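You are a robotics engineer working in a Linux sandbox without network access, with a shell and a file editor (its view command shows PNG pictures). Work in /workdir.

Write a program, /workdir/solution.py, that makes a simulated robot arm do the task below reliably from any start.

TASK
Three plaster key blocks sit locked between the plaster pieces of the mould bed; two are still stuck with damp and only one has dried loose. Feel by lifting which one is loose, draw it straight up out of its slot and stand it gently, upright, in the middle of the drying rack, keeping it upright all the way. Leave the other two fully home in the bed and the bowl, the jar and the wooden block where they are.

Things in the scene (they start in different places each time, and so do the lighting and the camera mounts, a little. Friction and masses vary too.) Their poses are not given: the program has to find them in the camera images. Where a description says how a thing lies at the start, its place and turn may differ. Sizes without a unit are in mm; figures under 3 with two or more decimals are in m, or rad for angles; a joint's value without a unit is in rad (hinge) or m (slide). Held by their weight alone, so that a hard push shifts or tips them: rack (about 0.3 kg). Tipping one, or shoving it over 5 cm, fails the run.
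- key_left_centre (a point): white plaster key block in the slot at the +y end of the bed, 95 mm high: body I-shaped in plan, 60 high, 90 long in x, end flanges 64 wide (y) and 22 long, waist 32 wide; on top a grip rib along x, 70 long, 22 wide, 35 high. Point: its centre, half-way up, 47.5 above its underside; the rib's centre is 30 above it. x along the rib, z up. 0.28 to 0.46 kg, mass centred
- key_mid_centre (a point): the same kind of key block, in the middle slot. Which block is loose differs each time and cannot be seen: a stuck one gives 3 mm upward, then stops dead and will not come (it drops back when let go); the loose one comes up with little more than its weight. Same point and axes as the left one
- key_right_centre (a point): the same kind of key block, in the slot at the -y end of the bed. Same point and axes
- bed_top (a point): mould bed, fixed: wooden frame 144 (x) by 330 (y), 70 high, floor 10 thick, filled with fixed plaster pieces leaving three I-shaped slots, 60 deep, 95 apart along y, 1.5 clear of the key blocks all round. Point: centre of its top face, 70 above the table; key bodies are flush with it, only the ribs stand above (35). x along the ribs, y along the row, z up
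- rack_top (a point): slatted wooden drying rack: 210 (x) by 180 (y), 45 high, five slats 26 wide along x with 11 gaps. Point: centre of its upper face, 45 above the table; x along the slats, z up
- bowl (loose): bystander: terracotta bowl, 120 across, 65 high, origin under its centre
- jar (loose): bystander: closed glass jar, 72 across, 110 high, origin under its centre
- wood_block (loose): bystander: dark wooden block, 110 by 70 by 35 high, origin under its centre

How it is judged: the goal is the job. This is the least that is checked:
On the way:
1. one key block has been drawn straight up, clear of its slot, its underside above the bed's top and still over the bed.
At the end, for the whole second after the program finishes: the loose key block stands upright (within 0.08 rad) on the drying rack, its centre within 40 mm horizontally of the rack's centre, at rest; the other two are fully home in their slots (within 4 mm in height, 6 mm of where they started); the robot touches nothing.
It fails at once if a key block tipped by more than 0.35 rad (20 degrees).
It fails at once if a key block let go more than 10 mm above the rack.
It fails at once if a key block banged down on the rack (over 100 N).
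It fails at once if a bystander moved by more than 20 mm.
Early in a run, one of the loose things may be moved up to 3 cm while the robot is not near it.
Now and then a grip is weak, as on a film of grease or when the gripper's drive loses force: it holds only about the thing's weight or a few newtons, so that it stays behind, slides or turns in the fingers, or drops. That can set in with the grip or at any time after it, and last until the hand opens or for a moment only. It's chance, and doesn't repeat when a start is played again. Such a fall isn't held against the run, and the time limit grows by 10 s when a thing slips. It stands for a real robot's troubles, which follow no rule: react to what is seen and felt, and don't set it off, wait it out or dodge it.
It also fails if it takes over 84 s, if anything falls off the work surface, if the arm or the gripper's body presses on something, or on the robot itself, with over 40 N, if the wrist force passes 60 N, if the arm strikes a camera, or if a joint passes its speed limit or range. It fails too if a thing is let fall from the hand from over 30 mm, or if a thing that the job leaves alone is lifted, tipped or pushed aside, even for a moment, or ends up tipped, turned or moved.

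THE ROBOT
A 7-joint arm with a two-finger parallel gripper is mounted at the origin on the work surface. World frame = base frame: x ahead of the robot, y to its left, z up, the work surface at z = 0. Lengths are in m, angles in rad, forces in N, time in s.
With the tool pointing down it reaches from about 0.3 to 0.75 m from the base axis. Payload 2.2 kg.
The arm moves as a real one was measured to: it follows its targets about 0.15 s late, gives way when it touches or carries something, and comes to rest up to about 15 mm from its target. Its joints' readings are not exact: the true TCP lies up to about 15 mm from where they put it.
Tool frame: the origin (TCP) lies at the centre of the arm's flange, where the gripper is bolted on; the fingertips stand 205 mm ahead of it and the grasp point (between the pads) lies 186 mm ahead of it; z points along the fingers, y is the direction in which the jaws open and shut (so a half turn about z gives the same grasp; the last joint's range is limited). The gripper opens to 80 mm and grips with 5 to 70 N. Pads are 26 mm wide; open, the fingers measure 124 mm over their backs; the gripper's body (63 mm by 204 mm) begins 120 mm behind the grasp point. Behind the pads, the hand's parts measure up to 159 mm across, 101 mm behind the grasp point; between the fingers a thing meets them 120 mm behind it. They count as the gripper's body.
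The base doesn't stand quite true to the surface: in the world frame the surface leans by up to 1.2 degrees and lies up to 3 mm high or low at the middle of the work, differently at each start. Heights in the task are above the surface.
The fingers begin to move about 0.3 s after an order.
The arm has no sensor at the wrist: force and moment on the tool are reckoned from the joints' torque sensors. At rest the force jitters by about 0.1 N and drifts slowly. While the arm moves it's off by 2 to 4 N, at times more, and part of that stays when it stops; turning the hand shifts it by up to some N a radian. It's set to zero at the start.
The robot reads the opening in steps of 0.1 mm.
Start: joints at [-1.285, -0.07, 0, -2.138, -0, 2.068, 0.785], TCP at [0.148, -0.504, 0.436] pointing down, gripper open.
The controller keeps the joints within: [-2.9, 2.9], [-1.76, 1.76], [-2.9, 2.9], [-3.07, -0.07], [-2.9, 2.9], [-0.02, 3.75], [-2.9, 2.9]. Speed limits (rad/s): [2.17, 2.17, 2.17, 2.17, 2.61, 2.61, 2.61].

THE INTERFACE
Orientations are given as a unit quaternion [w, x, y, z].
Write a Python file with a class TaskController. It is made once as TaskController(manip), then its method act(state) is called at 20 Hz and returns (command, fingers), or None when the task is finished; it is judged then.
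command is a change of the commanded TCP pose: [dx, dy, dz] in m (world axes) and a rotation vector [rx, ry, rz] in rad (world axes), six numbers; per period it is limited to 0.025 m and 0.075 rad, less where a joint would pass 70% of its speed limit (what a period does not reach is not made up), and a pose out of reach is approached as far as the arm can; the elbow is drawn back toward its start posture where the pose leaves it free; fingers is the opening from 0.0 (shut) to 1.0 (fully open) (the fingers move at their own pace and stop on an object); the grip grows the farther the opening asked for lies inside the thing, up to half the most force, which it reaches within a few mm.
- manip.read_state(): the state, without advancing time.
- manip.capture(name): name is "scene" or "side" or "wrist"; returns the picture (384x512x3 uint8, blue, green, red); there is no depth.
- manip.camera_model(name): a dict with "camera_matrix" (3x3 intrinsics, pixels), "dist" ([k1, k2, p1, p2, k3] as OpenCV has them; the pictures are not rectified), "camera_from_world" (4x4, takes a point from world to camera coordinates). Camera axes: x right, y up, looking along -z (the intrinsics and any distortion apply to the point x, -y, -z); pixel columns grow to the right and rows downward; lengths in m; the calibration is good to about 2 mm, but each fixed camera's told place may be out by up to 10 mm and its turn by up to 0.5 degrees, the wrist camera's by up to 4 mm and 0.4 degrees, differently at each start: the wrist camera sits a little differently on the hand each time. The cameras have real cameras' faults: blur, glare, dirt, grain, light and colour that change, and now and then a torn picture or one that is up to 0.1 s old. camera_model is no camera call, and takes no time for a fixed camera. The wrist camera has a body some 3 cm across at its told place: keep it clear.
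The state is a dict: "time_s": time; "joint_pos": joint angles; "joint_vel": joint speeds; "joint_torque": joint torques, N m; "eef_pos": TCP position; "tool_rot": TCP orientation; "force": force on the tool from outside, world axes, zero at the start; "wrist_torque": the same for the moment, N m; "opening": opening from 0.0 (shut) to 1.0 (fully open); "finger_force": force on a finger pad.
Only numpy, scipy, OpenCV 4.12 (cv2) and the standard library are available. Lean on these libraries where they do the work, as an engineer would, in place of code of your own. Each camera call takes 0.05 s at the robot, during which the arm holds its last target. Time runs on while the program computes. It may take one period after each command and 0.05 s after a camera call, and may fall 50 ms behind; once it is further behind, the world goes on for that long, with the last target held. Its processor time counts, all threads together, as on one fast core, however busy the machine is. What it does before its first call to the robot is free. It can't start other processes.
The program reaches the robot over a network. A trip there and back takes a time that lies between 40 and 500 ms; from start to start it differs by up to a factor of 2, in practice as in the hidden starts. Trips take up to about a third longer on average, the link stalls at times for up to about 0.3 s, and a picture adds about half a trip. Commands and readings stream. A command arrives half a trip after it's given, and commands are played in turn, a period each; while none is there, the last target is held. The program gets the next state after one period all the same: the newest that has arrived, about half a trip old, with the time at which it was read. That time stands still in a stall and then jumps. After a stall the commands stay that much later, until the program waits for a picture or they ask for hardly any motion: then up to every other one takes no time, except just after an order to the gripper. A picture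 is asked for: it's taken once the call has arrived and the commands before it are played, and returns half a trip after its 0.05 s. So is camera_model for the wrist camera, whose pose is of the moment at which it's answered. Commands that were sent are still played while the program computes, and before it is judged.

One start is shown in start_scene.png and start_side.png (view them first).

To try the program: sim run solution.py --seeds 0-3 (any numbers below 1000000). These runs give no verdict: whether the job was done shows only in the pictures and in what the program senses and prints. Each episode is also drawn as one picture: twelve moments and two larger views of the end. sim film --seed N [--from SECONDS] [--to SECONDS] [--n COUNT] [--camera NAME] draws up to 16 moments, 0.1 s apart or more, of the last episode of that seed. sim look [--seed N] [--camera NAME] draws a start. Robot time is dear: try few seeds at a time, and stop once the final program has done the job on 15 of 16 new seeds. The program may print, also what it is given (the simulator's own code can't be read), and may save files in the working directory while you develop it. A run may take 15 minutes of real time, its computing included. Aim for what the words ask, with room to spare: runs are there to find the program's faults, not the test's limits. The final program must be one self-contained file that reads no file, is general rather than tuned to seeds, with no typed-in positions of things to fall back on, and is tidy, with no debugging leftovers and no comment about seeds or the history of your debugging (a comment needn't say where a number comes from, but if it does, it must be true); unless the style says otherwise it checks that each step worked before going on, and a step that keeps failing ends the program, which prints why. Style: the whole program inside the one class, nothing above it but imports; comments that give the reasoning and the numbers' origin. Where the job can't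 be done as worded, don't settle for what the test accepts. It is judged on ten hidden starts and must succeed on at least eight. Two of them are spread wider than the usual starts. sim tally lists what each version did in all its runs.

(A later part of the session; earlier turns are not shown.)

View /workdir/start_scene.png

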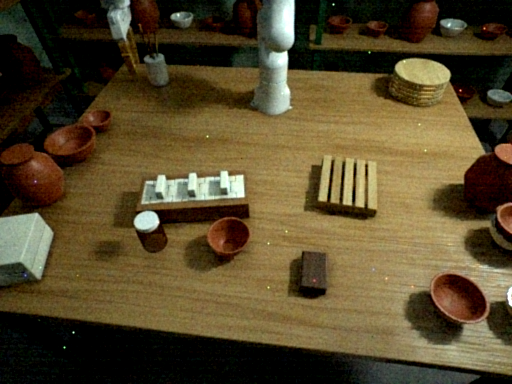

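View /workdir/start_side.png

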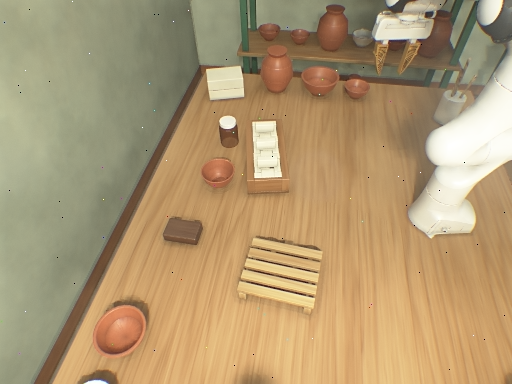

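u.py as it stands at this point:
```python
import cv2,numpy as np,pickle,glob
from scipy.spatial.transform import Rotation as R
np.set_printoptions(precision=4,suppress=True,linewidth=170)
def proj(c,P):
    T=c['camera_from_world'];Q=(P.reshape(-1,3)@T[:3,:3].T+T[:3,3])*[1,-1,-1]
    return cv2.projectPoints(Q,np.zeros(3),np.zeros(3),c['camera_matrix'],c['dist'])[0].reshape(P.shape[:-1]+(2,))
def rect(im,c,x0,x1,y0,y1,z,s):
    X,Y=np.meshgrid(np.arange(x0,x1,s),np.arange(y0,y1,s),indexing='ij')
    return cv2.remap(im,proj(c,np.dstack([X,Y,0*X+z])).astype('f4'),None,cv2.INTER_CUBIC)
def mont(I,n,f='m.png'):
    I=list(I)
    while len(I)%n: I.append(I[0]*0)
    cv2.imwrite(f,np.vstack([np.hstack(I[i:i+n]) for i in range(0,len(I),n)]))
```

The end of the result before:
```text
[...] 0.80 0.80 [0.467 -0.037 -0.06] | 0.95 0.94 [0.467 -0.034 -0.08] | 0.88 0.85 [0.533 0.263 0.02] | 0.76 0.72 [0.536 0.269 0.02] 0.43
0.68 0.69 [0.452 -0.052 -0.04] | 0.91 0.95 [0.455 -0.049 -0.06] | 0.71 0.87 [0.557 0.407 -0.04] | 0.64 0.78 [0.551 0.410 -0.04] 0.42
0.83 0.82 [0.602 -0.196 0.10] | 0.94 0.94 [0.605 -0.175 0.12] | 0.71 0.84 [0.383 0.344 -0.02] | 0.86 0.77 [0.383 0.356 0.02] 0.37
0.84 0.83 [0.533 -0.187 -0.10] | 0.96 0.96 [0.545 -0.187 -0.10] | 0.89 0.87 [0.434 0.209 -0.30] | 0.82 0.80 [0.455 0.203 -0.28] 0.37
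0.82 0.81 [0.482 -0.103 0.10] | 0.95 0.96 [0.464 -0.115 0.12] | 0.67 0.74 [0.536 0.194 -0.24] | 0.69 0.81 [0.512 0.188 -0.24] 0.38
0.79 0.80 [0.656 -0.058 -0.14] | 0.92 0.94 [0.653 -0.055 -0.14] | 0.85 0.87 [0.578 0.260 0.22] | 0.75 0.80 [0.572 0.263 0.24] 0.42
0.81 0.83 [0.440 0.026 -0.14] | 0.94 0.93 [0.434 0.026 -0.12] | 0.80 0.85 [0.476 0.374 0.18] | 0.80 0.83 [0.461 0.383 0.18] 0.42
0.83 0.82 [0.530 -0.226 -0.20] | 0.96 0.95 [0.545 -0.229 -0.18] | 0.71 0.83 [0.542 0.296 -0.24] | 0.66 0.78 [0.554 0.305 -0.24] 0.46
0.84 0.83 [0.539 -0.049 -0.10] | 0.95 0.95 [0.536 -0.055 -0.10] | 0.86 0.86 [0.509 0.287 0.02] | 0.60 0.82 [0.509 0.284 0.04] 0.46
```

```bash
cd /workdir; cat > exp_tail.py <<'E'

    def fit_bed(self, image, camera, centre, yaw):
        hx, hy = np.divide(self.FIELD, 2)
        along = np.r_[np.linspace(.038, .057, 6), np.linspace(.132, .149, 6)]
        points, normals = [], []
        for side in (-1, 1):
            for y in np.r_[-along, along]:
                points.append((side * hx, y, 0)); normals.append((side, 0, 0))
            for x in np.linspace(-.041, .041, 20):
                points.append((x, side * hy, 0)); normals.append((0, side, 0))
        points, normals = np.array(points), np.array(normals, float)
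        blue = cv2.medianBlur(image, 3).astype(np.float32) @ np.float32([1, 0, -.3])
        def pixels(pose, local):
            turn = Rotation.from_euler("xyz", pose[3:]).as_matrix()
            return self.project(camera, local @ turn.T + pose[:3])
        pose = np.r_[centre, 0, 0, yaw]
        for reach in (.012, .005):
            offsets = np.arange(-reach, reach, .0002)
            rays = pixels(pose, points[:, None] + offsets[:, None] * normals[:, None])
            profiles = map_coordinates(blue, [rays[..., 1], rays[..., 0]], order=1, mode="nearest")
            edges = rays[np.arange(len(rays)), gaussian_filter1d(profiles, 4, order=1, mode='nearest').argmin(axis=1)]
            across = rays[:, -1] - rays[:, 0]
            across /= np.linalg.norm(across, axis=1, keepdims=True)
            fit = least_squares(lambda p: np.r_[((pixels(p, points) - edges) * across).sum(axis=1), p[3:5] / .02],
                                pose, loss="soft_l1", f_scale=.7, x_scale=[.001]*3+[.01]*3)
            pose = fit.x
        print('fit',pose,np.mean(abs(fit.fun)<1.5),np.median(abs(fit.fun)))
        return pose

import pickle,time
np.set_printoptions(precision=4,suppress=True,linewidth=160)
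class TaskController(Base):
    def __init__(s,m):
        s.m=m; s.g=s.run(); s.D=[]; s.L=[]; s.f=1.; s.tag=''
    def act(s,st):
        s.st=st
        c=next(s.g,None)
        s.L.append((s.tag,st,s.tip(),s.t.copy(),s.err()))
        if c is None: pickle.dump((s.D,s.L),open('d/e_%d.pkl'%(time.time()*1000),'wb'))
        return c
    def rot(s): return Rotation.from_quat(s.st['tool_rot'],scalar_first=True)
    def tip(s): return s.st['eef_pos']+s.rot().apply([0,0,.205])
    def err(s): return (s.rot()*s.r.inv()).as_rotvec()
    def cap(s,n):
        im=s.m.capture(n); c=s.m.camera_model(n); s.D.append((n,im,c,s.m.read_state()))
        return im,c
    def step(s,t,r):
        d=(t-r.apply([0,0,.205]))-(s.t-s.r.apply([0,0,.205])); rv=(r*s.r.inv()).as_rotvec()
        s.t=np.array(t);s.r=r
        return np.r_[d,rv],s.f
    def go(s,p,r,T):
        n=int(T*20); p0=s.t.copy(); r0=s.r; rv=(r*s.r.inv()).as_rotvec()
        for i in range(1,n+1):
            u=i/n;a=u**3*(10-15*u+6*u*u)
            yield s.step(p0+(p-p0)*a,Rotation.from_rotvec(rv*a)*r0)
    def wait(s,T):
        for i in range(int(T*20)): yield s.step(s.t,s.r)
    def trim(s,p,r):
        for k in range(3):
            yield from s.wait(.5)
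            e=p-s.tip(); er=(r*s.rot().inv()); print('trim',e,er.as_rotvec())
            if k<2: yield from s.go(s.t+e,er*s.r,.2)
    def run(s):
        s.t=s.tip(); s.r=s.rot()
        im,c=s.cap('side')
        _,p,yaw=s.match(s.whiteness(im),c,s.bed_pattern,.07,(.5,0),(.27,.55),np.arange(-1.5,1.6,.1),.006)
        Z=Rotation.from_euler('z',yaw); r=Z*Rotation.from_euler('x',np.pi)
        yield from s.go(p+Z.apply([-.03,-.024,.2]),r,2.5); yield from s.wait(.6)
        im,c=s.cap('wrist')
        q,p,yaw=s.match(s.whiteness(im),c,s.bed_pattern,.07,p,(.05,.05),yaw+np.arange(-.12,.13,.03),.003); print(q,p,yaw)
        pose=s.fit_bed(im,c,p,yaw)
        B=Rotation.from_euler('xyz',pose[3:]); r=Rotation.from_euler('xz',[np.pi,pose[5]])
        for k in (1,0,-1):
            p=pose[:3]+B.apply([0,k*.095,0]); s.f=.65; s.tag='move'
            yield from s.go(p+[0,0,.06],r,1.5)
            yield from s.go(p+[0,0,.02],r,.8)
            yield from s.trim(p+[0,0,.02],r)
            s.tag='touch';f0=s.st['force'].copy()
            while s.st['force'][2]-f0[2]<5 and s.tip()[2]>p[2]-.015: yield s.step(s.t-[0,0,.0006],s.r)
            print('touch',s.tip()-p)
            yield from s.wait(.4)
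            yield from s.go(s.t+[0,0,.010],s.r,.5);yield from s.wait(.5)
            s.cap('wrist')
            s.tag='grip';s.f=0.;yield from s.wait(1.5)
            s.cap('wrist')
            s.tag='lift';f0=s.st['force'].copy()
            for i in range(60):
                if f0[2]-s.st['force'][2]>14: break
                yield s.step(s.t+[0,0,.0005],s.r)
            yield from s.wait(.5); s.cap('wrist'); s.tag='down'
            yield from s.go(s.t-[0,0,.0005*i],s.r,1);yield from s.wait(.3)
            s.f=.65; s.tag='open';yield from s.wait(1); s.tag='move'
            yield from s.go(p+[0,0,.06],r,.8)
E
cat base.py exp_tail.py > exp.py; sim run exp.py --seeds 2
python3 -c "import matplotlib" ; python3 -c "
from u import *
D,L=pickle.load(open(sorted(glob.glob('d/e_*'))[-1],'rb'))
mont([d[1] for d in D[2:]]+[D[1][1]],3)
np.set_printoptions(precision=1)
for i,(tag,s,tip,t,e) in enumerate(L):
  if tag not in('','move') and i%3==0: print(tag,'%.2f'%s['time_s'],tip*1e3,(t-tip)*1e3,e*1e3,s['force'],'%.1f %.1f'%(s['opening']*80,s['finger_force']))
"
```

View /workdir/m.png

```text
seed 2: ran (56.57 s)
  peaks (forces smoothed over 0.04 s; joint_speed as a share of its limit): {'wrist_N': 14.36, 'joint_speed': 0.22}
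  printed:
    0.8716220259666443 [ 0.575 -0.178  0.07 ] -0.16999999999999885
    fit [ 0.5755 -0.1807  0.0728 -0.0022  0.006  -0.1656] 1.0 0.421697036586495
    trim [ 0.0044 -0.0018  0.0002] [-0.0129 -0.0153 -0.0062]
    trim [-0.0005  0.     -0.0005] [-0.0004 -0.001  -0.0034]
    trim [-0.0004  0.0016 -0.0002] [ 0.0065 -0.0015 -0.0024]
    touch [-0.0014 -0.0033  0.0009]
    trim [0.0056 0.0024 0.0001] [ 0.0173 -0.022   0.0091]
    trim [ 0.0001  0.0004 -0.001 ] [ 0.0001 -0.0013  0.0004]
    trim [-0.0004 -0.0005 -0.001 ] [-0.0013 -0.0001 -0.0007]
    touch [-0.0001  0.0011 -0.0005]
    trim [ 0.0042 -0.0024  0.0002] [-0.0027 -0.0162  0.016 ]
    trim [ 0.0006  0.0009 -0.001 ] [ 0.002  -0.0016  0.0024]
    trim [-0.0003 -0.0004 -0.0011] [-0.0001  0.0002 -0.0023]
    touch [ 0.0004  0.0006 -0.0018]
seed 2 drawn, picture: /workdir/pics/film_14_2.png
1 run
touch 7.92 [591.6 -88.7  92.8] [ 3.5 -0.1 -1.7] [ 6.4 17.8 11.9] [-0.9  2.2 -0.1] 52.0 0.0
touch 8.07 [591.6 -88.9  92.8] [ 3.5  0.1 -3.4] [ 5.1 18.  12. ] [-0.8  2.3  0.3] 52.0 0.0
touch 8.22 [591.4 -89.1  92.4] [ 3.7  0.3 -4.9] [ 4.  18.1 12.1] [-0.8  2.1  0.1] 52.0 0.0
touch 8.36 [590.8 -89.2  91.4] [ 4.3  0.4 -5.6] [ 3.1 18.2 12.2] [-0.8  2.2 -0.1] 52.0 0.0
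touch 8.52 [590.1 -89.3  90.1] [ 5.   0.5 -6.1] [ 2.1 18.  12.3] [0.  1.8 0. ] 52.0 0.0
touch 8.67 [589.7 -89.4  88.7] [ 5.4  0.6 -6.6] [ 1.2 17.7 12.4] [-0.1  1.5  0.2] 52.0 0.0
touch 8.82 [589.7 -89.5  86.9] [ 5.4  0.8 -6.5] [ 0.6 17.7 12.4] [ 0.3  1.  -0.3] 52.0 0.0
touch 8.96 [589.7 -89.7  85.1] [ 5.4  0.9 -6.5] [ 0.  17.8 12.5] [ 0.5  1.6 -0.5] 52.0 0.0
touch 9.12 [589.7 -89.8  83.2] [ 5.4  1.  -6.4] [-0.6 17.9 12.6] [0.3 1.9 0.2] 52.0 0.0
touch 9.28 [589.7 -89.9  81.3] [ 5.4  1.1 -6.3] [-1.1 18.  12.7] [ 0.4  1.1 -0.5] 52.0 0.0
touch 9.43 [589.7 -90.   79.5] [ 5.4  1.2 -6.3] [-1.6 18.1 12.8] [-0.1  1.2  0.1] 52.0 0.0
touch 9.57 [589.7 -90.1  77.8] [ 5.4  1.3 -6.4] [-2.1 18.1 12.8] [-0.6  0.9  0.4] 52.0 0.0
touch 9.62 [589.7 -90.1  77.2] [ 5.4  1.3 -7.6] [-2.2 18.1 12.9] [-0.6  1.2  0.4] 52.0 0.0
touch 9.87 [589.7 -90.2  74.4] [ 5.4  1.5 -6.6] [-2.9 18.3 13. ] [-0.5  1.6  0.4] 52.0 0.1
touch 10.02 [589.8 -90.3  74.1] [ 5.3  1.5 -8.1] [-3.2 18.3 13.1] [-0.9  1.4  1.2] 52.0 0.7
touch 10.18 [589.8 -90.3  73.8] [ 5.3  1.5 -9.7] [-3.7 17.8 13.4] [-1.   1.6  2.8] 52.0 1.5
touch 10.31 [589.8 -90.3  73.7] [  5.3   1.5 -11.3] [-4.2 17.3 13.5] [-1.2  1.5  4. ] 52.0 2.1
touch 10.47 [589.8 -90.3  73.5] [  5.3   1.5 -11.7] [-4.7 16.9 13.7] [-1.7  1.5  5.7] 52.0 3.0
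touch 10.62 [589.8 -90.2  73.3] [  5.3   1.5 -11.5] [-5.1 16.6 13.8] [-2.1  1.5  7.3] 52.0 3.8
touch 10.78 [589.8 -90.2  73.2] [  5.3   1.5 -11.4] [-5.1 16.3 13.5] [-2.2  1.7  8.8] 52.0 4.6
touch 10.93 [589.8 -90.2  73.2] [ 5.3  1.5 -9.8] [-5.2 16.3 13.1] [-2.2  1.4  8.8] 52.0 4.6
touch 11.07 [589.8 -90.2  73.2] [ 5.3  1.4 -4.6] [-5.2 16.3 12.8] [-2.1  1.5  9. ] 52.0 4.7
touch 11.22 [589.8 -90.2  73.2] [ 5.3  1.5 -1.5] [-5.2 16.3 12.5] [-2.2  1.4  9.1] 52.0 4.7
touch 11.38 [589.8 -90.2  73.2] [ 5.3  1.4 -1.4] [-5.3 16.2 12.2] [-2.6  1.4  9. ] 52.0 4.7
touch 11.52 [590.1 -90.3  73.5] [ 5.   1.5 -1.7] [-5.4 15.7 12.1] [-3.1  1.4  6.6] 52.0 3.4
touch 11.68 [590.2 -90.3  73.6] [ 4.9  1.5 -1.8] [-5.7 15.5 12.1] [-3.1  1.4  5.5] 52.0 2.9
grip 11.81 [590.2 -90.3  73.6] [ 4.9  1.5 -1.8] [-5.8 15.5 11.9] [-2.7  1.4  5.5] 52.0 3.0
grip 12.37 [590.2 -90.3  73.6] [ 4.9  1.5 -1.8] [-5.9 15.6 11.4] [-2.8  1.5  5.7] 52.0 3.1
grip 12.53 [590.1 -90.3  73.6] [ 5.   1.5 -1.8] [-5.9 15.6 11.3] [-2.7  1.4  5.8] 52.0 3.1
grip 12.67 [590.1 -90.3  73.5] [ 5.   1.5 -1.8] [-5.9 15.6 11.2] [-2.9  1.6  5.7] 51.9 3.1
grip 12.82 [591.  -88.1  73.9] [ 4.1 -0.7 -2.1] [-3.2 14.  11. ] [-0.4  2.6  2.1] 39.6 1.1
grip 12.97 [592.1 -81.9  73.9] [ 3.  -6.9 -2.1] [ 4.2 12.  10.9] [ 1.9  8.4 -0.6] 25.7 4.7
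grip 13.12 [592.5 -79.7  73.9] [ 2.6 -9.1 -2.1] [ 6.8 11.5 10.5] [0.3 7.5 0.5] 20.2 35.7
grip 13.27 [592.5 -79.7  73.9] [ 2.6 -9.1 -2.1] [ 6.8 11.5 10.5] [0.3 7.4 0.5] 20.2 35.7
grip 13.42 [592.5 -79.7  73.9] [ 2.6 -9.1 -2.1] [ 6.8 11.5 10.5] [0.2 7.4 0.5] 20.2 35.7
grip 13.57 [592.5 -79.7  73.9] [ 2.6 -9.1 -2.1] [ 6.8 11.5 10.5] [0.1 7.5 0.5] 20.2 35.7
lift 13.71 [592.5 -79.7  73.9] [ 2.6 -9.1 -1.6] [ 6.8 11.5 10.5] [0.2 7.5 0.6] 20.2 35.7
lift 14.27 [592.5 -79.7  73.9] [ 2.6 -9.1 -0.1] [ 6.8 11.5 10.5] [0.3 7.6 0.5] 20.2 35.7
lift 14.41 [592.5 -79.7  73.9] [ 2.6 -9.1  1.4] [ 6.8 11.5 10.5] [0.4 7.5 0.6] 20.2 35.7
lift 14.56 [592.5 -79.7  73.9] [ 2.6 -9.1  2.9] [ 6.8 11.5 10.5] [0.5 7.4 0.4] 20.2 35.7
lift 14.71 [592.5 -79.7  73.9] [ 2.6 -9.1  4.4] [ 6.8 11.5 10.5] [0.4 7.7 0.4] 20.2 35.7
lift 14.86 [592.5 -79.7  73.9] [ 2.6 -9.1  5.8] [ 6.8 11.4 10.5] [-0.2  7.7 -0.2] 20.2 35.7
lift 15.02 [592.6 -79.7  74. ] [ 2.5 -9.1  7.3] [ 6.8 11.3 10.5] [-0.5  7.7 -1. ] 20.2 35.6
lift 15.16 [592.6 -79.7  74. ] [ 2.5 -9.1  8.8] [ 6.8 11.2 10.5] [-1.   7.9 -1.4] 20.2 35.6
lift 15.32 [592.7 -79.7  74.1] [ 2.4 -9.1 10.2] [ 6.8 11.1 10.5] [-1.1  7.9 -2.3] 20.2 35.5
lift 15.46 [592.8 -79.8  74.2] [ 2.3 -9.  11.6] [ 6.8 10.9 10.4] [-0.9  7.9 -3.3] 20.2 35.5
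lift 15.62 [593.  -79.8  74.3] [ 2.1 -8.9 12.9] [ 6.8 10.4 10.1] [-0.7  8.  -4.4] 20.2 35.5
lift 15.76 [593.4 -79.9  74.6] [ 1.7 -8.9 14.1] [6.8 9.7 9.9] [-0.6  7.9 -5.1] 20.2 35.5
lift 15.91 [593.7 -80.   75. ] [ 1.4 -8.8 15.3] [6.7 9.  9.8] [-1.3  8.4 -6.2] 20.2 35.4
lift 16.07 [593.8 -80.   75.3] [ 1.3 -8.8 16.5] [6.7 8.4 9.8] [-2.7  8.5 -6.3] 20.2 35.5
lift 16.22 [593.8 -80.   76. ] [ 1.3 -8.7 17.3] [6.6 8.2 9.7] [-2.2  8.1 -6.3] 20.2 35.5
lift 16.36 [593.8 -80.1  77.4] [ 1.3 -8.7 17.4] [6.5 7.7 9.6] [-2.   8.4 -6.8] 20.2 35.5
lift 16.51 [593.8 -80.1  79.2] [ 1.3 -8.6 17.1] [6.4 7.2 9.4] [-1.5  8.3 -6.7] 20.2 35.5
lift 16.66 [593.8 -80.2  80.8] [ 1.3 -8.6 17. ] [6.3 6.7 9.3] [-1.5  8.5 -6.6] 20.2 35.5
lift 16.79 [593.7 -80.2  82.1] [ 1.4 -8.6 17.2] [6.2 6.3 9.2] [-1.7  7.7 -6.9] 20.2 35.5
lift 16.97 [593.7 -80.3  83.9] [ 1.4 -8.5 16.9] [6.  5.7 9. ] [-1.8  7.4 -6.6] 20.2 35.5
lift 17.11 [593.7 -80.3  85. ] [ 1.4 -8.5 16.7] [6.  5.3 8.9] [-1.8  7.6 -6.9] 20.2 35.5
lift 17.26 [593.7 -80.3  85.8] [ 1.4 -8.4 16. ] [5.9 5.  8.9] [-1.9  7.6 -7.2] 20.2 35.5
lift 17.41 [593.7 -80.4  87.2] [ 1.4 -8.4 14.6] [5.8 4.9 8.8] [-2.2  7.9 -7.3] 20.2 35.5
lift 17.57 [593.6 -80.4  88.6] [ 1.5 -8.3 13.1] [5.8 4.7 8.6] [-1.7  7.6 -7.3] 20.2 35.5
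down 18.12 [593.6 -80.4  88.8] [ 1.5 -8.3 12.2] [5.8 4.7 8.6] [-1.5  7.5 -7.1] 20.2 35.5
down 18.27 [593.6 -80.5  88.8] [ 1.5 -8.3  8.2] [5.8 4.7 8.6] [-1.8  7.6 -7.1] 20.2 35.5
down 18.42 [593.6 -80.4  88.8] [ 1.5 -8.3  1. ] [5.8 4.7 8.5] [-1.6  7.4 -7.1] 20.2 35.5
down 18.56 [593.5 -80.4  88.7] [ 1.6 -8.3 -7.1] [5.8 4.8 8.5] [-0.9  7.5 -6.1] 20.2 35.6
down 18.72 [593.2 -80.4  88.4] [  1.9  -8.4 -13.1] [6.  5.5 8.5] [ 0.8  7.4 -2.9] 20.2 35.7
down 18.86 [592.1 -80.1  85.3] [  3.   -8.7 -12.8] [ 7.  10.1  8.2] [ 1.8  8.2 -1.6] 20.2 35.7
down 18.97 [591.2 -79.8  79.8] [ 3.9 -9.  -7.6] [ 8.  14.7  8.3] [ 1.   9.1 -2. ] 20.2 35.7
down 19.16 [590.9 -79.5  73.8] [ 4.2 -9.3 -1.5] [ 8.8 17.5  8.5] [-2.1  9.   2.9] 20.2 36.2
open 19.30 [590.9 -79.5  73.8] [ 4.2 -9.3 -1.5] [ 8.8 17.5  8.5] [-2.  9.  3.] 20.2 36.2
open 19.46 [590.9 -79.5  73.8] [ 4.2 -9.3 -1.5] [ 8.8 17.5  8.5] [-2.  9.  3.] 20.2 36.2
open 19.61 [590.9 -79.5  73.8] [ 4.2 -9.3 -1.5] [ 8.8 17.5  8.5] [-2.1  9.   2.9] 20.2 36.2
open 19.77 [590.9 -79.5  73.8] [ 4.2 -9.3 -1.5] [ 8.8 17.5  8.5] [-2.1  8.8  3.3] 20.4 29.1
open 19.91 [590.5 -83.6  73.8] [ 4.6 -5.2 -1.5] [ 6.6 17.1  2.5] [-1.4  3.7  1.1] 30.9 1.3
open 20.06 [589.9 -89.3  73.9] [ 5.2  0.5 -1.6] [ 3.7 16.9 -5.9] [-1.   1.   0.2] 45.7 0.9
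open 20.22 [590.2 -89.9  74. ] [ 4.9  1.2 -1.7] [ 3.1 15.7 -6.7] [-0.9  1.9 -1.3] 51.7 0.2
touch 25.31 [ 575.9 -180.2   93.8] [ 5.3  2.3 -2.4] [-16.1  23.3  -8.8] [-0.2  0.9 -0.1] 52.0 0.0
touch 25.46 [ 575.9 -180.2   93.8] [ 5.3  2.3 -4.2] [-15.9  23.2  -8.9] [-0.3  0.8  0. ] 52.0 0.0
touch 25.61 [ 575.9 -180.1   93.7] [ 5.3  2.2 -5.9] [-15.6  23.1  -8.9] [-0.4  0.8  0.3] 52.0 0.0
touch 25.77 [ 575.4 -179.9   92.6] [ 5.8  2.  -6.5] [-15.3  23.1  -8.9] [-0.1  0.8  0.1] 52.0 0.0
touch 25.91 [ 575.2 -179.8   90.7] [ 6.   1.9 -6.5] [-15.1  23.1  -8.9] [0.3 0.8 0.1] 52.0 0.0
touch 26.05 [ 575.3 -179.8   88.9] [ 6.   1.9 -6.5] [-15.   23.   -8.9] [0.8 1.1 0.7] 52.0 0.0
touch 26.22 [ 575.3 -179.8   86.9] [ 5.9  1.9 -6.2] [-14.9  23.   -8.9] [0.5 0.8 0.5] 52.0 0.0
touch 26.36 [ 575.3 -179.8   85.2] [ 5.9  1.9 -6.4] [-14.8  23.   -9. ] [0.  0.8 0. ] 52.0 0.0
touch 26.52 [ 575.3 -179.7   83.3] [ 5.9  1.9 -6.3] [-14.7  22.9  -9. ] [-0.1  0.5 -0.5] 52.0 0.0
touch 26.66 [ 575.4 -179.7   81.6] [ 5.9  1.9 -6.4] [-14.6  22.9  -9. ] [-0.7 -0.2 -0.3] 52.0 0.0
touch 26.81 [ 575.4 -179.7   79.8] [ 5.9  1.8 -6.4] [-14.5  22.9  -9. ] [-0.9 -0.3  0.3] 52.0 0.0
touch 26.95 [ 575.4 -179.7   78.2] [ 5.9  1.8 -6.5] [-14.4  22.9  -9. ] [-0.8  0.   0.4] 52.0 0.0
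touch 27.11 [ 575.4 -179.6   76.3] [ 5.9  1.8 -6.4] [-14.3  22.9  -9. ] [-0.9  0.   0.1] 52.0 0.0
touch 27.26 [ 575.4 -179.6   74.5] [ 5.8  1.8 -6.5] [-14.2  22.9  -9. ] [-0.8  0.4  0.3] 52.0 0.0
touch 27.41 [ 575.4 -179.6   72.7] [ 5.8  1.8 -6.5] [-14.2  22.8  -9. ] [-1.2  0.4  1.5] 52.0 0.7
touch 27.56 [ 575.5 -179.6   72.5] [ 5.8  1.8 -8.1] [-14.1  22.6  -9.1] [-1.8  0.3  3.1] 52.0 1.3
touch 27.72 [ 575.5 -179.6   72.4] [ 5.8  1.8 -9.7] [-14.1  22.3  -9.1] [-1.7  0.7  4.7] 52.0 2.1
touch 27.86 [ 575.5 -179.6   72.2] [ 5.8  1.8 -9.6] [-14.1  21.9  -9.1] [-1.9  0.8  6.1] 52.0 2.9
touch 28.02 [ 575.5 -179.6   72.1] [ 5.8  1.8 -9.5] [-14.1  21.6  -9.2] [-2.4  1.   7.7] 52.0 3.7
touch 28.16 [ 575.5 -179.6   72.1] [ 5.8  1.8 -9.4] [-14.   21.5  -9.2] [-2.4  0.9  7.6] 52.0 3.7
touch 28.32 [ 575.5 -179.6   72.1] [ 5.8  1.8 -6.3] [-13.9  21.5  -9.3] [-2.4  0.9  7.8] 52.0 3.7
touch 28.46 [ 575.5 -179.6   72.1] [ 5.8  1.8 -1.1] [-13.8  21.5  -9.3] [-2.3  0.9  7.8] 52.0 3.7
touch 28.62 [ 575.5 -179.6   72.1] [5.8 1.8 0.5] [-13.8  21.4  -9.3] [-2.3  0.9  7.8] 52.0 3.7
touch 28.76 [ 575.6 -179.7   72.2] [5.6 1.8 0.4] [-13.8  21.1  -9.4] [-3.1  1.3  6.6] 52.0 3.1
touch 28.90 [ 575.8 -179.7   72.4] [5.5 1.9 0.2] [-13.9  20.7  -9.4] [-2.7  1.1  4.8] 52.0 2.1
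touch 29.06 [ 575.8 -179.7   72.4] [5.5 1.9 0.2] [-13.8  20.7  -9.4] [-2.7  1.2  4.7] 52.0 2.1
grip 29.61 [ 575.8 -179.7   72.4] [5.5 1.9 0.2] [-13.6  20.6  -9.5] [-2.8  1.   4.7] 52.0 2.1
grip 29.76 [ 575.8 -179.7   72.4] [5.5 1.9 0.2] [-13.6  20.6  -9.5] [-2.8  1.   4.7] 52.0 2.1
grip 29.91 [ 575.8 -179.7   72.4] [5.5 1.9 0.2] [-13.6  20.6  -9.5] [-2.7  1.1  4.7] 52.0 2.1
grip 30.06 [ 575.9 -180.1   72.6] [5.3 2.2 0. ] [-13.7  20.1 -10.1] [-1.  -0.6  2.7] 48.6 1.0
grip 30.22 [ 576.2 -180.3   72.8] [ 5.   2.4 -0.1] [-13.6  19.3 -10.3] [-0.1  5.6  1.9] 34.0 4.0
grip 30.37 [ 578.3 -173.8   72.8] [ 2.9 -4.1 -0.2] [-7.9 17.1 -4.3] [1.3 3.4 1. ] 20.2 35.2
grip 30.51 [ 578.2 -174.3   72.8] [ 3.  -3.6 -0.2] [-7.6 16.9 -5.1] [-1.3  5.3  4.3] 20.2 35.3
grip 30.63 [ 578.2 -174.3   72.8] [ 3.  -3.6 -0.2] [-7.6 16.9 -5.1] [-1.4  5.3  4.4] 20.2 35.3
grip 30.63 [ 578.2 -174.3   72.8] [ 3.  -3.6 -0.2] [-7.6 16.9 -5.1] [-1.4  5.3  4.4] 20.2 35.3
grip 30.95 [ 578.2 -174.3   72.8] [ 3.  -3.6 -0.2] [-7.6 16.8 -5.1] [-1.1  5.3  4.3] 20.2 35.3
lift 31.50 [ 578.2 -174.3   72.8] [ 3.  -3.6  0.8] [-7.6 16.8 -5.1] [-1.2  5.3  4.3] 20.2 35.3
lift 31.66 [ 578.2 -174.3   72.8] [ 3.  -3.6  2.3] [-7.6 16.9 -5.1] [-1.1  5.3  4.5] 20.2 35.3
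lift 31.80 [ 578.2 -174.3   72.8] [ 3.  -3.6  3.8] [-7.6 16.8 -5.1] [-1.1  5.3  4. ] 20.2 35.3
lift 31.96 [ 578.3 -174.3   72.9] [ 3.  -3.6  5.2] [-7.6 16.7 -5.1] [-1.1  5.4  2.5] 20.2 35.3
lift 32.10 [ 578.3 -174.3   72.9] [ 2.9 -3.6  6.7] [-7.6 16.6 -5.1] [-1.2  5.3  1.4] 20.2 35.3
lift 32.26 [ 578.3 -174.3   73. ] [ 2.9 -3.5  8.1] [-7.7 16.6 -5.1] [-1.1  5.3  0.2] 20.2 35.2
lift 32.41 [ 578.4 -174.4   73.1] [ 2.8 -3.5  9.5] [-7.7 16.3 -5.2] [-1.1  4.7 -1. ] 20.2 35.2
lift 32.48 [ 578.5 -174.4   73.2] [ 2.8 -3.5 11. ] [-7.8 16.2 -5.2] [-1.1  4.7 -1.4] 20.1 35.2
lift 32.70 [ 578.8 -174.5   73.4] [ 2.5 -3.3 12.2] [-8.  15.6 -5.3] [-1.   4.6 -3. ] 20.1 35.1
lift 32.85 [ 579.2 -174.7   73.8] [ 2.1 -3.2 13.3] [-8.2 14.8 -5.3] [-0.8  5.  -3.5] 20.1 35.1
lift 33.00 [ 579.3 -174.7   74.1] [ 1.9 -3.2 14.5] [-8.3 14.3 -5.3] [-1.9  5.2 -3.8] 20.1 35.1
lift 33.15 [ 579.4 -174.7   74.5] [ 1.8 -3.1 15.6] [-8.5 13.8 -5.3] [-3.2  5.2 -4.3] 20.1 35.0
lift 33.31 [ 579.4 -174.8   75.5] [ 1.8 -3.1 16.1] [-8.6 13.5 -5.3] [-3.2  5.  -4.3] 20.1 35.0
lift 33.46 [ 579.3 -174.8   76.1] [ 1.9 -3.1 17. ] [-8.5 13.6 -5.4] [-2.5  5.2 -7. ] 20.1 35.0
lift 33.60 [ 579.3 -174.8   76.1] [ 1.9 -3.1 18.5] [-8.5 13.6 -5.4] [-2.4  5.2 -7.6] 20.1 35.0
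lift 33.75 [ 579.3 -174.8   76.2] [ 1.9 -3.1 19.9] [-8.5 13.5 -5.4] [-2.1  5.  -9. ] 20.1 35.0
lift 33.91 [ 579.4 -174.8   76.3] [ 1.9 -3.1 20.4] [-8.6 13.4 -5.4] [ -2.    4.8 -10.2] 20.1 35.0
lift 34.05 [ 579.4 -174.8   76.3] [ 1.9 -3.1 20.3] [-8.6 13.3 -5.4] [ -1.8   5.  -11.5] 20.1 35.0
lift 34.20 [ 579.4 -174.8   76.3] [ 1.8 -3.1 20.3] [-8.6 13.3 -5.4] [ -1.5   5.  -12. ] 20.1 35.0
down 34.35 [ 579.4 -174.8   76.3] [ 1.8 -3.1 20.3] [-8.6 13.3 -5.4] [ -1.6   5.  -11.9] 20.1 35.0
down 34.94 [ 579.4 -174.8   76.3] [ 1.8 -3.1 18.9] [-8.6 13.3 -5.4] [ -1.6   5.  -12.1] 20.1 35.0
down 35.08 [ 579.4 -174.8   76.3] [ 1.8 -3.1 14.6] [-8.6 13.3 -5.4] [ -1.5   4.8 -12.1] 20.1 35.0
down 35.23 [ 579.4 -174.8   76.3] [ 1.9 -3.1  8.3] [-8.6 13.3 -5.4] [ -1.5   4.9 -12.2] 20.1 35.0
down 35.38 [ 579.3 -174.7   76.2] [ 2.  -3.1  2. ] [-8.5 13.5 -5.4] [ -0.5   4.7 -10.6] 20.1 35.0
down 35.53 [ 579.  -174.7   76. ] [ 2.2 -3.2 -2. ] [-8.4 14.  -5.4] [ 0.9  4.3 -7.8] 20.1 35.0
down 35.69 [ 578.8 -174.6   75.8] [ 2.4 -3.2 -3.1] [-8.2 14.5 -5.4] [ 0.9  4.1 -3.2] 20.1 35.1
down 35.83 [ 578.  -174.4   74.7] [ 3.3 -3.4 -2.1] [-7.6 16.5 -5.5] [ 1.   4.6 -1.9] 20.1 35.1
down 35.99 [ 577.1 -174.2   73. ] [ 4.2 -3.6 -0.4] [-6.7 19.4 -5.4] [0.9 4.7 1.2] 20.1 35.3
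open 36.13 [ 577.1 -174.2   73. ] [ 4.2 -3.6 -0.4] [-6.7 19.4 -5.4] [0.6 4.6 0.8] 20.1 35.3
open 36.28 [ 577.1 -174.2   73. ] [ 4.2 -3.6 -0.4] [-6.7 19.4 -5.4] [0.7 4.7 0.6] 20.1 35.3
open 36.43 [ 577.1 -174.2   73. ] [ 4.2 -3.6 -0.4] [-6.7 19.4 -5.4] [0.7 4.5 0.7] 20.1 35.2
open 36.58 [ 577.1 -174.2   73. ] [ 4.1 -3.6 -0.4] [-6.7 19.3 -5.4] [-0.1  3.3  0. ] 22.5 0.6
open 36.73 [ 576.3 -177.2   73.1] [ 4.9 -0.6 -0.4] [ -6.8  18.9 -10.1] [0.6 1.7 0.5] 36.6 0.1
open 36.88 [ 576.  -178.3   73.1] [ 5.2  0.5 -0.4] [ -6.9  18.8 -11.6] [0.8 2.1 0.4] 50.0 0.2
open 37.03 [ 576.1 -178.3   73.1] [ 5.2  0.5 -0.5] [ -6.9  18.7 -11.6] [0.7 1.9 0.6] 51.9 0.2
touch 42.13 [ 560.2 -274.    94.1] [ 4.5 -1.9 -3.1] [  0.8  17.6 -16.1] [-0.7  2.5 -0.8] 52.0 0.0
touch 42.29 [ 560.2 -274.1   94.1] [ 4.5 -1.8 -4.9] [  1.1  17.4 -16.1] [-0.8  2.3 -0.7] 52.0 0.0
touch 42.43 [ 560.1 -274.    93.9] [ 4.5 -1.8 -6.5] [  1.4  17.4 -16.2] [-0.4  2.3 -0.4] 52.0 0.0
touch 42.58 [ 560.  -273.9   92.3] [ 4.6 -2.  -6.7] [  1.7  17.7 -16.1] [-0.3  2.1  0.4] 52.0 0.0
touch 42.73 [ 560.  -273.9   90.2] [ 4.7 -2.  -6.4] [  1.9  17.9 -16.1] [-0.4  1.9  0.1] 52.0 0.0
touch 42.88 [ 560.1 -273.9   88.2] [ 4.6 -2.  -6.2] [  1.9  17.8 -16.1] [-0.7  1.5  0.2] 52.0 0.0
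touch 43.04 [ 560.1 -273.9   86.5] [ 4.5 -2.  -6.2] [  2.   17.8 -16.2] [-1.2  1.3  0.3] 52.0 0.0
touch 43.19 [ 560.1 -273.9   84.7] [ 4.6 -2.  -6.3] [  2.1  17.8 -16.2] [-0.9  1.3 -0.1] 52.0 0.0
touch 43.33 [ 560.1 -273.8   83. ] [ 4.6 -2.  -6.4] [  2.2  17.7 -16.2] [-0.8  1.3 -0.4] 52.0 0.0
touch 43.49 [ 560.1 -273.8   81.1] [ 4.5 -2.  -6.3] [  2.2  17.7 -16.2] [-0.3  1.8  0.4] 52.0 0.0
touch 43.63 [ 560.1 -273.8   79.4] [ 4.5 -2.  -6.4] [  2.3  17.7 -16.2] [-0.1  1.8  0.4] 52.0 0.0
touch 43.77 [ 560.1 -273.8   77.7] [ 4.5 -2.  -6.5] [  2.3  17.7 -16.2] [-0.  2.  1.] 52.0 0.0
touch 43.80 [ 560.1 -273.8   77.4] [ 4.5 -2.  -8. ] [  2.3  17.7 -16.2] [0.1 1.9 0.9] 52.0 0.0
touch 44.09 [ 560.2 -273.8   74.1] [ 4.5 -2.  -6.5] [  2.4  17.7 -16.2] [ 0.6  1.3 -0.2] 52.0 0.0
touch 44.23 [ 560.3 -273.9   73.7] [ 4.4 -2.  -7.9] [  2.3  17.5 -16.2] [0.2 1.4 0. ] 52.0 0.0
touch 44.38 [ 560.2 -273.8   72.4] [ 4.5 -2.  -8.4] [  2.4  17.5 -16.2] [ 0.1  1.6 -0.1] 52.0 0.0
touch 44.53 [ 560.2 -273.8   71.3] [ 4.4 -2.  -9.1] [  2.3  17.3 -16.2] [-1.2  1.7  3.5] 52.0 1.5
touch 44.68 [ 560.2 -273.8   71.3] [  4.5  -2.  -10.9] [  2.3  17.3 -16.2] [-0.9  1.9  3.7] 52.0 1.8
touch 44.83 [ 560.2 -273.8   71.1] [  4.5  -2.  -10.7] [  2.2  16.9 -16.3] [-1.5  2.2  5.4] 52.0 2.6
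touch 44.99 [ 560.2 -273.8   71. ] [  4.5  -2.  -10.6] [  2.1  16.6 -16.3] [-1.8  2.2  7.2] 52.0 3.5
touch 45.13 [ 560.2 -273.8   70.9] [  4.5  -2.  -10.4] [  2.1  16.3 -16.3] [-2.   2.6  8.4] 52.0 4.1
touch 45.27 [ 560.2 -273.8   70.9] [ 4.5 -2.  -7.3] [  2.2  16.3 -16.4] [-2.2  2.4  8.3] 52.0 4.1
touch 45.43 [ 560.2 -273.8   70.9] [ 4.5 -2.  -2.1] [  2.3  16.2 -16.4] [-2.2  2.5  8.5] 52.0 4.1
touch 45.49 [ 560.2 -273.8   70.9] [ 4.5 -2.  -0.5] [  2.3  16.2 -16.4] [-2.1  2.5  8.4] 52.0 4.1
touch 45.74 [ 560.4 -273.9   71. ] [ 4.3 -2.  -0.6] [  2.2  15.9 -16.4] [-2.8  2.6  7.3] 52.0 3.6
touch 45.88 [ 560.5 -273.9   71.2] [ 4.2 -1.9 -0.8] [  2.1  15.6 -16.4] [-3.1  2.9  5.2] 52.0 2.6
touch 46.03 [ 560.5 -273.9   71.2] [ 4.2 -1.9 -0.8] [  2.2  15.6 -16.5] [-3.   2.8  5.3] 52.0 2.6
grip 46.58 [ 560.5 -273.9   71.2] [ 4.2 -1.9 -0.8] [  2.3  15.5 -16.5] [-3.   2.8  5.3] 52.0 2.6
grip 46.72 [ 560.5 -273.9   71.2] [ 4.2 -1.9 -0.8] [  2.3  15.5 -16.5] [-3.   2.7  5.2] 52.0 2.6
grip 46.88 [ 560.5 -273.9   71.2] [ 4.2 -1.9 -0.8] [  2.3  15.5 -16.5] [-2.9  2.7  5.2] 52.0 2.6
grip 47.03 [ 560.6 -274.5   71.4] [ 4.  -1.3 -1. ] [  1.9  14.6 -17.2] [-0.7  0.4  2. ] 48.0 1.0
grip 47.18 [ 560.8 -275.1   71.6] [ 3.9 -0.8 -1.2] [  1.7  13.5 -17.3] [-1.4  6.3  1.3] 34.0 4.2
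grip 47.33 [ 563.4 -268.8   71.4] [ 1.2 -7.  -1. ] [ 5.4 12.3 -8.1] [1.6 0.8 1.9] 20.3 35.8
grip 47.48 [ 563.4 -269.2   71.5] [ 1.2 -6.6 -1.1] [ 5.5 11.8 -8.7] [1.  5.  3.2] 20.2 35.5
grip 47.62 [ 563.4 -269.2   71.5] [ 1.2 -6.6 -1.1] [ 5.5 11.8 -8.7] [1.  4.9 3. ] 20.2 35.5
grip 47.77 [ 563.4 -269.2   71.5] [ 1.2 -6.6 -1.1] [ 5.5 11.8 -8.7] [1.  4.8 3. ] 20.2 35.5
grip 47.92 [ 563.4 -269.2   71.5] [ 1.2 -6.6 -1.1] [ 5.5 11.8 -8.7] [0.8 4.9 3. ] 20.2 35.5
lift 48.47 [ 563.4 -269.2   71.5] [ 1.2 -6.6 -0.1] [ 5.5 11.8 -8.7] [1.  4.9 2.9] 20.2 35.5
lift 48.62 [ 563.4 -269.2   71.5] [ 1.2 -6.6  1.4] [ 5.5 11.8 -8.7] [0.8 4.9 3. ] 20.2 35.5
lift 48.77 [ 563.4 -269.2   71.5] [ 1.2 -6.6  2.9] [ 5.5 11.8 -8.7] [0.9 4.8 2.9] 20.2 35.5
lift 48.92 [ 563.5 -269.2   71.6] [ 1.2 -6.6  4.3] [ 5.5 11.7 -8.7] [0.5 5.  2.1] 20.2 35.4
lift 49.07 [ 563.5 -269.2   71.6] [ 1.1 -6.6  5.8] [ 5.5 11.6 -8.7] [0.1 5.2 1.5] 20.2 35.4
lift 49.22 [ 563.6 -269.3   71.6] [ 1.1 -6.6  7.3] [ 5.4 11.6 -8.7] [-0.3  5.4  1. ] 20.2 35.4
lift 49.37 [ 563.6 -269.3   71.7] [ 1.1 -6.6  8.7] [ 5.4 11.5 -8.7] [-0.1  5.3 -0.4] 20.2 35.4
lift 49.52 [ 563.7 -269.3   71.8] [ 1.  -6.5 10.1] [ 5.3 11.3 -8.7] [-0.1  4.7 -1.4] 20.1 35.3
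lift 49.67 [ 563.7 -269.4   71.9] [ 0.9 -6.5 11.5] [ 5.2 11.1 -8.7] [-0.1  4.7 -2.5] 20.1 35.3
lift 49.83 [ 563.8 -269.4   72.1] [ 0.9 -6.4 12.9] [ 5.1 10.9 -8.8] [-0.1  5.  -3.8] 20.1 35.2
lift 49.96 [ 563.9 -269.5   72.3] [ 0.8 -6.4 14.1] [ 4.9 10.5 -8.8] [-0.9  5.2 -4.1] 20.1 35.2
lift 50.12 [ 564.  -269.6   72.7] [ 0.6 -6.3 15.2] [ 4.7 10.  -8.8] [-1.9  5.6 -4.5] 20.1 35.2
lift 50.27 [ 564.  -269.6   73.5] [ 0.6 -6.3 15.9] [ 4.6  9.7 -8.8] [-1.9  5.7 -4.8] 20.1 35.2
lift 50.42 [ 563.9 -269.6   74.9] [ 0.8 -6.3 16. ] [ 4.6  9.6 -8.9] [-0.9  6.1 -6.7] 20.1 35.1
lift 50.57 [ 563.9 -269.6   74.9] [ 0.8 -6.3 17.5] [ 4.6  9.6 -8.9] [-0.8  6.1 -7.3] 20.1 35.2
lift 50.72 [ 563.9 -269.6   74.9] [ 0.8 -6.2 19. ] [ 4.6  9.5 -8.9] [-0.6  5.8 -8.1] 20.1 35.1
lift 50.86 [ 563.9 -269.6   75. ] [ 0.7 -6.2 20.4] [ 4.5  9.4 -8.9] [-0.4  5.8 -9.3] 20.1 35.1
lift 51.02 [ 564.  -269.6   75.1] [ 0.7 -6.2 21.9] [ 4.5  9.4 -8.9] [ -0.4   5.9 -10.5] 20.1 35.0
lift 51.17 [ 564.  -269.6   75.1] [ 0.7 -6.2 22.3] [ 4.4  9.3 -8.9] [ -0.2   6.  -11.7] 20.1 35.0
lift 51.31 [ 564.  -269.6   75.2] [ 0.7 -6.2 22.2] [ 4.4  9.2 -8.9] [ -0.1   5.9 -12.9] 20.1 35.0
lift 51.48 [ 564.  -269.6   75.2] [ 0.7 -6.2 22.2] [ 4.4  9.2 -8.9] [ -0.    6.  -13.2] 20.1 35.0
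down 51.62 [ 564.  -269.6   75.2] [ 0.7 -6.2 22.2] [ 4.4  9.2 -8.9] [  0.    5.9 -13.1] 20.1 35.0
down 52.17 [ 564.  -269.6   75.2] [ 0.7 -6.2 20.7] [ 4.4  9.2 -8.9] [  0.    6.  -13.2] 20.1 35.0
down 52.32 [ 564.  -269.6   75.2] [ 0.7 -6.2 15.9] [ 4.4  9.2 -8.9] [ -0.1   6.  -13.3] 20.1 35.0
down 52.47 [ 564.  -269.6   75.2] [ 0.7 -6.2  8.7] [ 4.4  9.2 -8.9] [  0.2   5.9 -13.2] 20.1 35.0
down 52.62 [ 563.9 -269.6   75.1] [ 0.8 -6.3  1.7] [ 4.5  9.4 -8.9] [  1.1   5.6 -11.7] 20.1 35.0
down 52.77 [ 563.7 -269.5   74.8] [ 1.  -6.4 -2.9] [ 4.8  9.9 -8.9] [ 2.2  4.9 -7.8] 20.1 35.2
down 52.92 [ 563.5 -269.4   74.5] [ 1.2 -6.5 -4.1] [ 5.  10.4 -8.9] [ 1.3  4.8 -2.4] 20.1 35.4
down 53.08 [ 562.4 -269.2   72.9] [ 2.3 -6.7 -2.5] [ 6.2 13.1 -9.3] [ 1.1  4.4 -1.6] 20.1 35.5
down 53.21 [ 561.8 -269.    71.6] [ 2.9 -6.9 -1.2] [ 7.2 15.1 -9.5] [-0.   5.6  2.2] 20.1 35.7
open 53.37 [ 561.8 -269.    71.6] [ 2.9 -6.9 -1.2] [ 7.2 15.1 -9.5] [0.1 5.9 2.7] 20.1 35.8
open 53.52 [ 561.8 -269.    71.6] [ 2.9 -6.9 -1.2] [ 7.2 15.1 -9.5] [-0.1  5.8  2.5] 20.1 35.8
open 53.67 [ 561.8 -269.    71.6] [ 2.9 -6.9 -1.2] [ 7.2 15.1 -9.5] [0.  5.8 2.5] 20.1 35.8
open 53.83 [ 561.8 -269.    71.6] [ 2.9 -6.8 -1.2] [ 7.2 15.  -9.6] [0.6 3.1 1.1] 23.6 0.5
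open 53.97 [ 561.1 -271.6   71.7] [ 3.6 -4.2 -1.3] [  6.5  13.6 -13.8] [0.1 2.4 0.9] 36.6 0.3
open 54.12 [ 560.7 -272.5   71.8] [ 4.  -3.3 -1.3] [  6.5  13.5 -15.5] [-0.1  2.6  1.4] 50.4 0.5
open 54.27 [ 560.7 -272.5   71.8] [ 4.  -3.3 -1.4] [  6.5  13.4 -15.5] [-0.3  2.4  1.3] 51.9 0.5
Traceback (most recent call last):
  File "<string>", line 1, in <module>
    import matplotlib
ModuleNotFoundError: No module named 'matplotlib'
```

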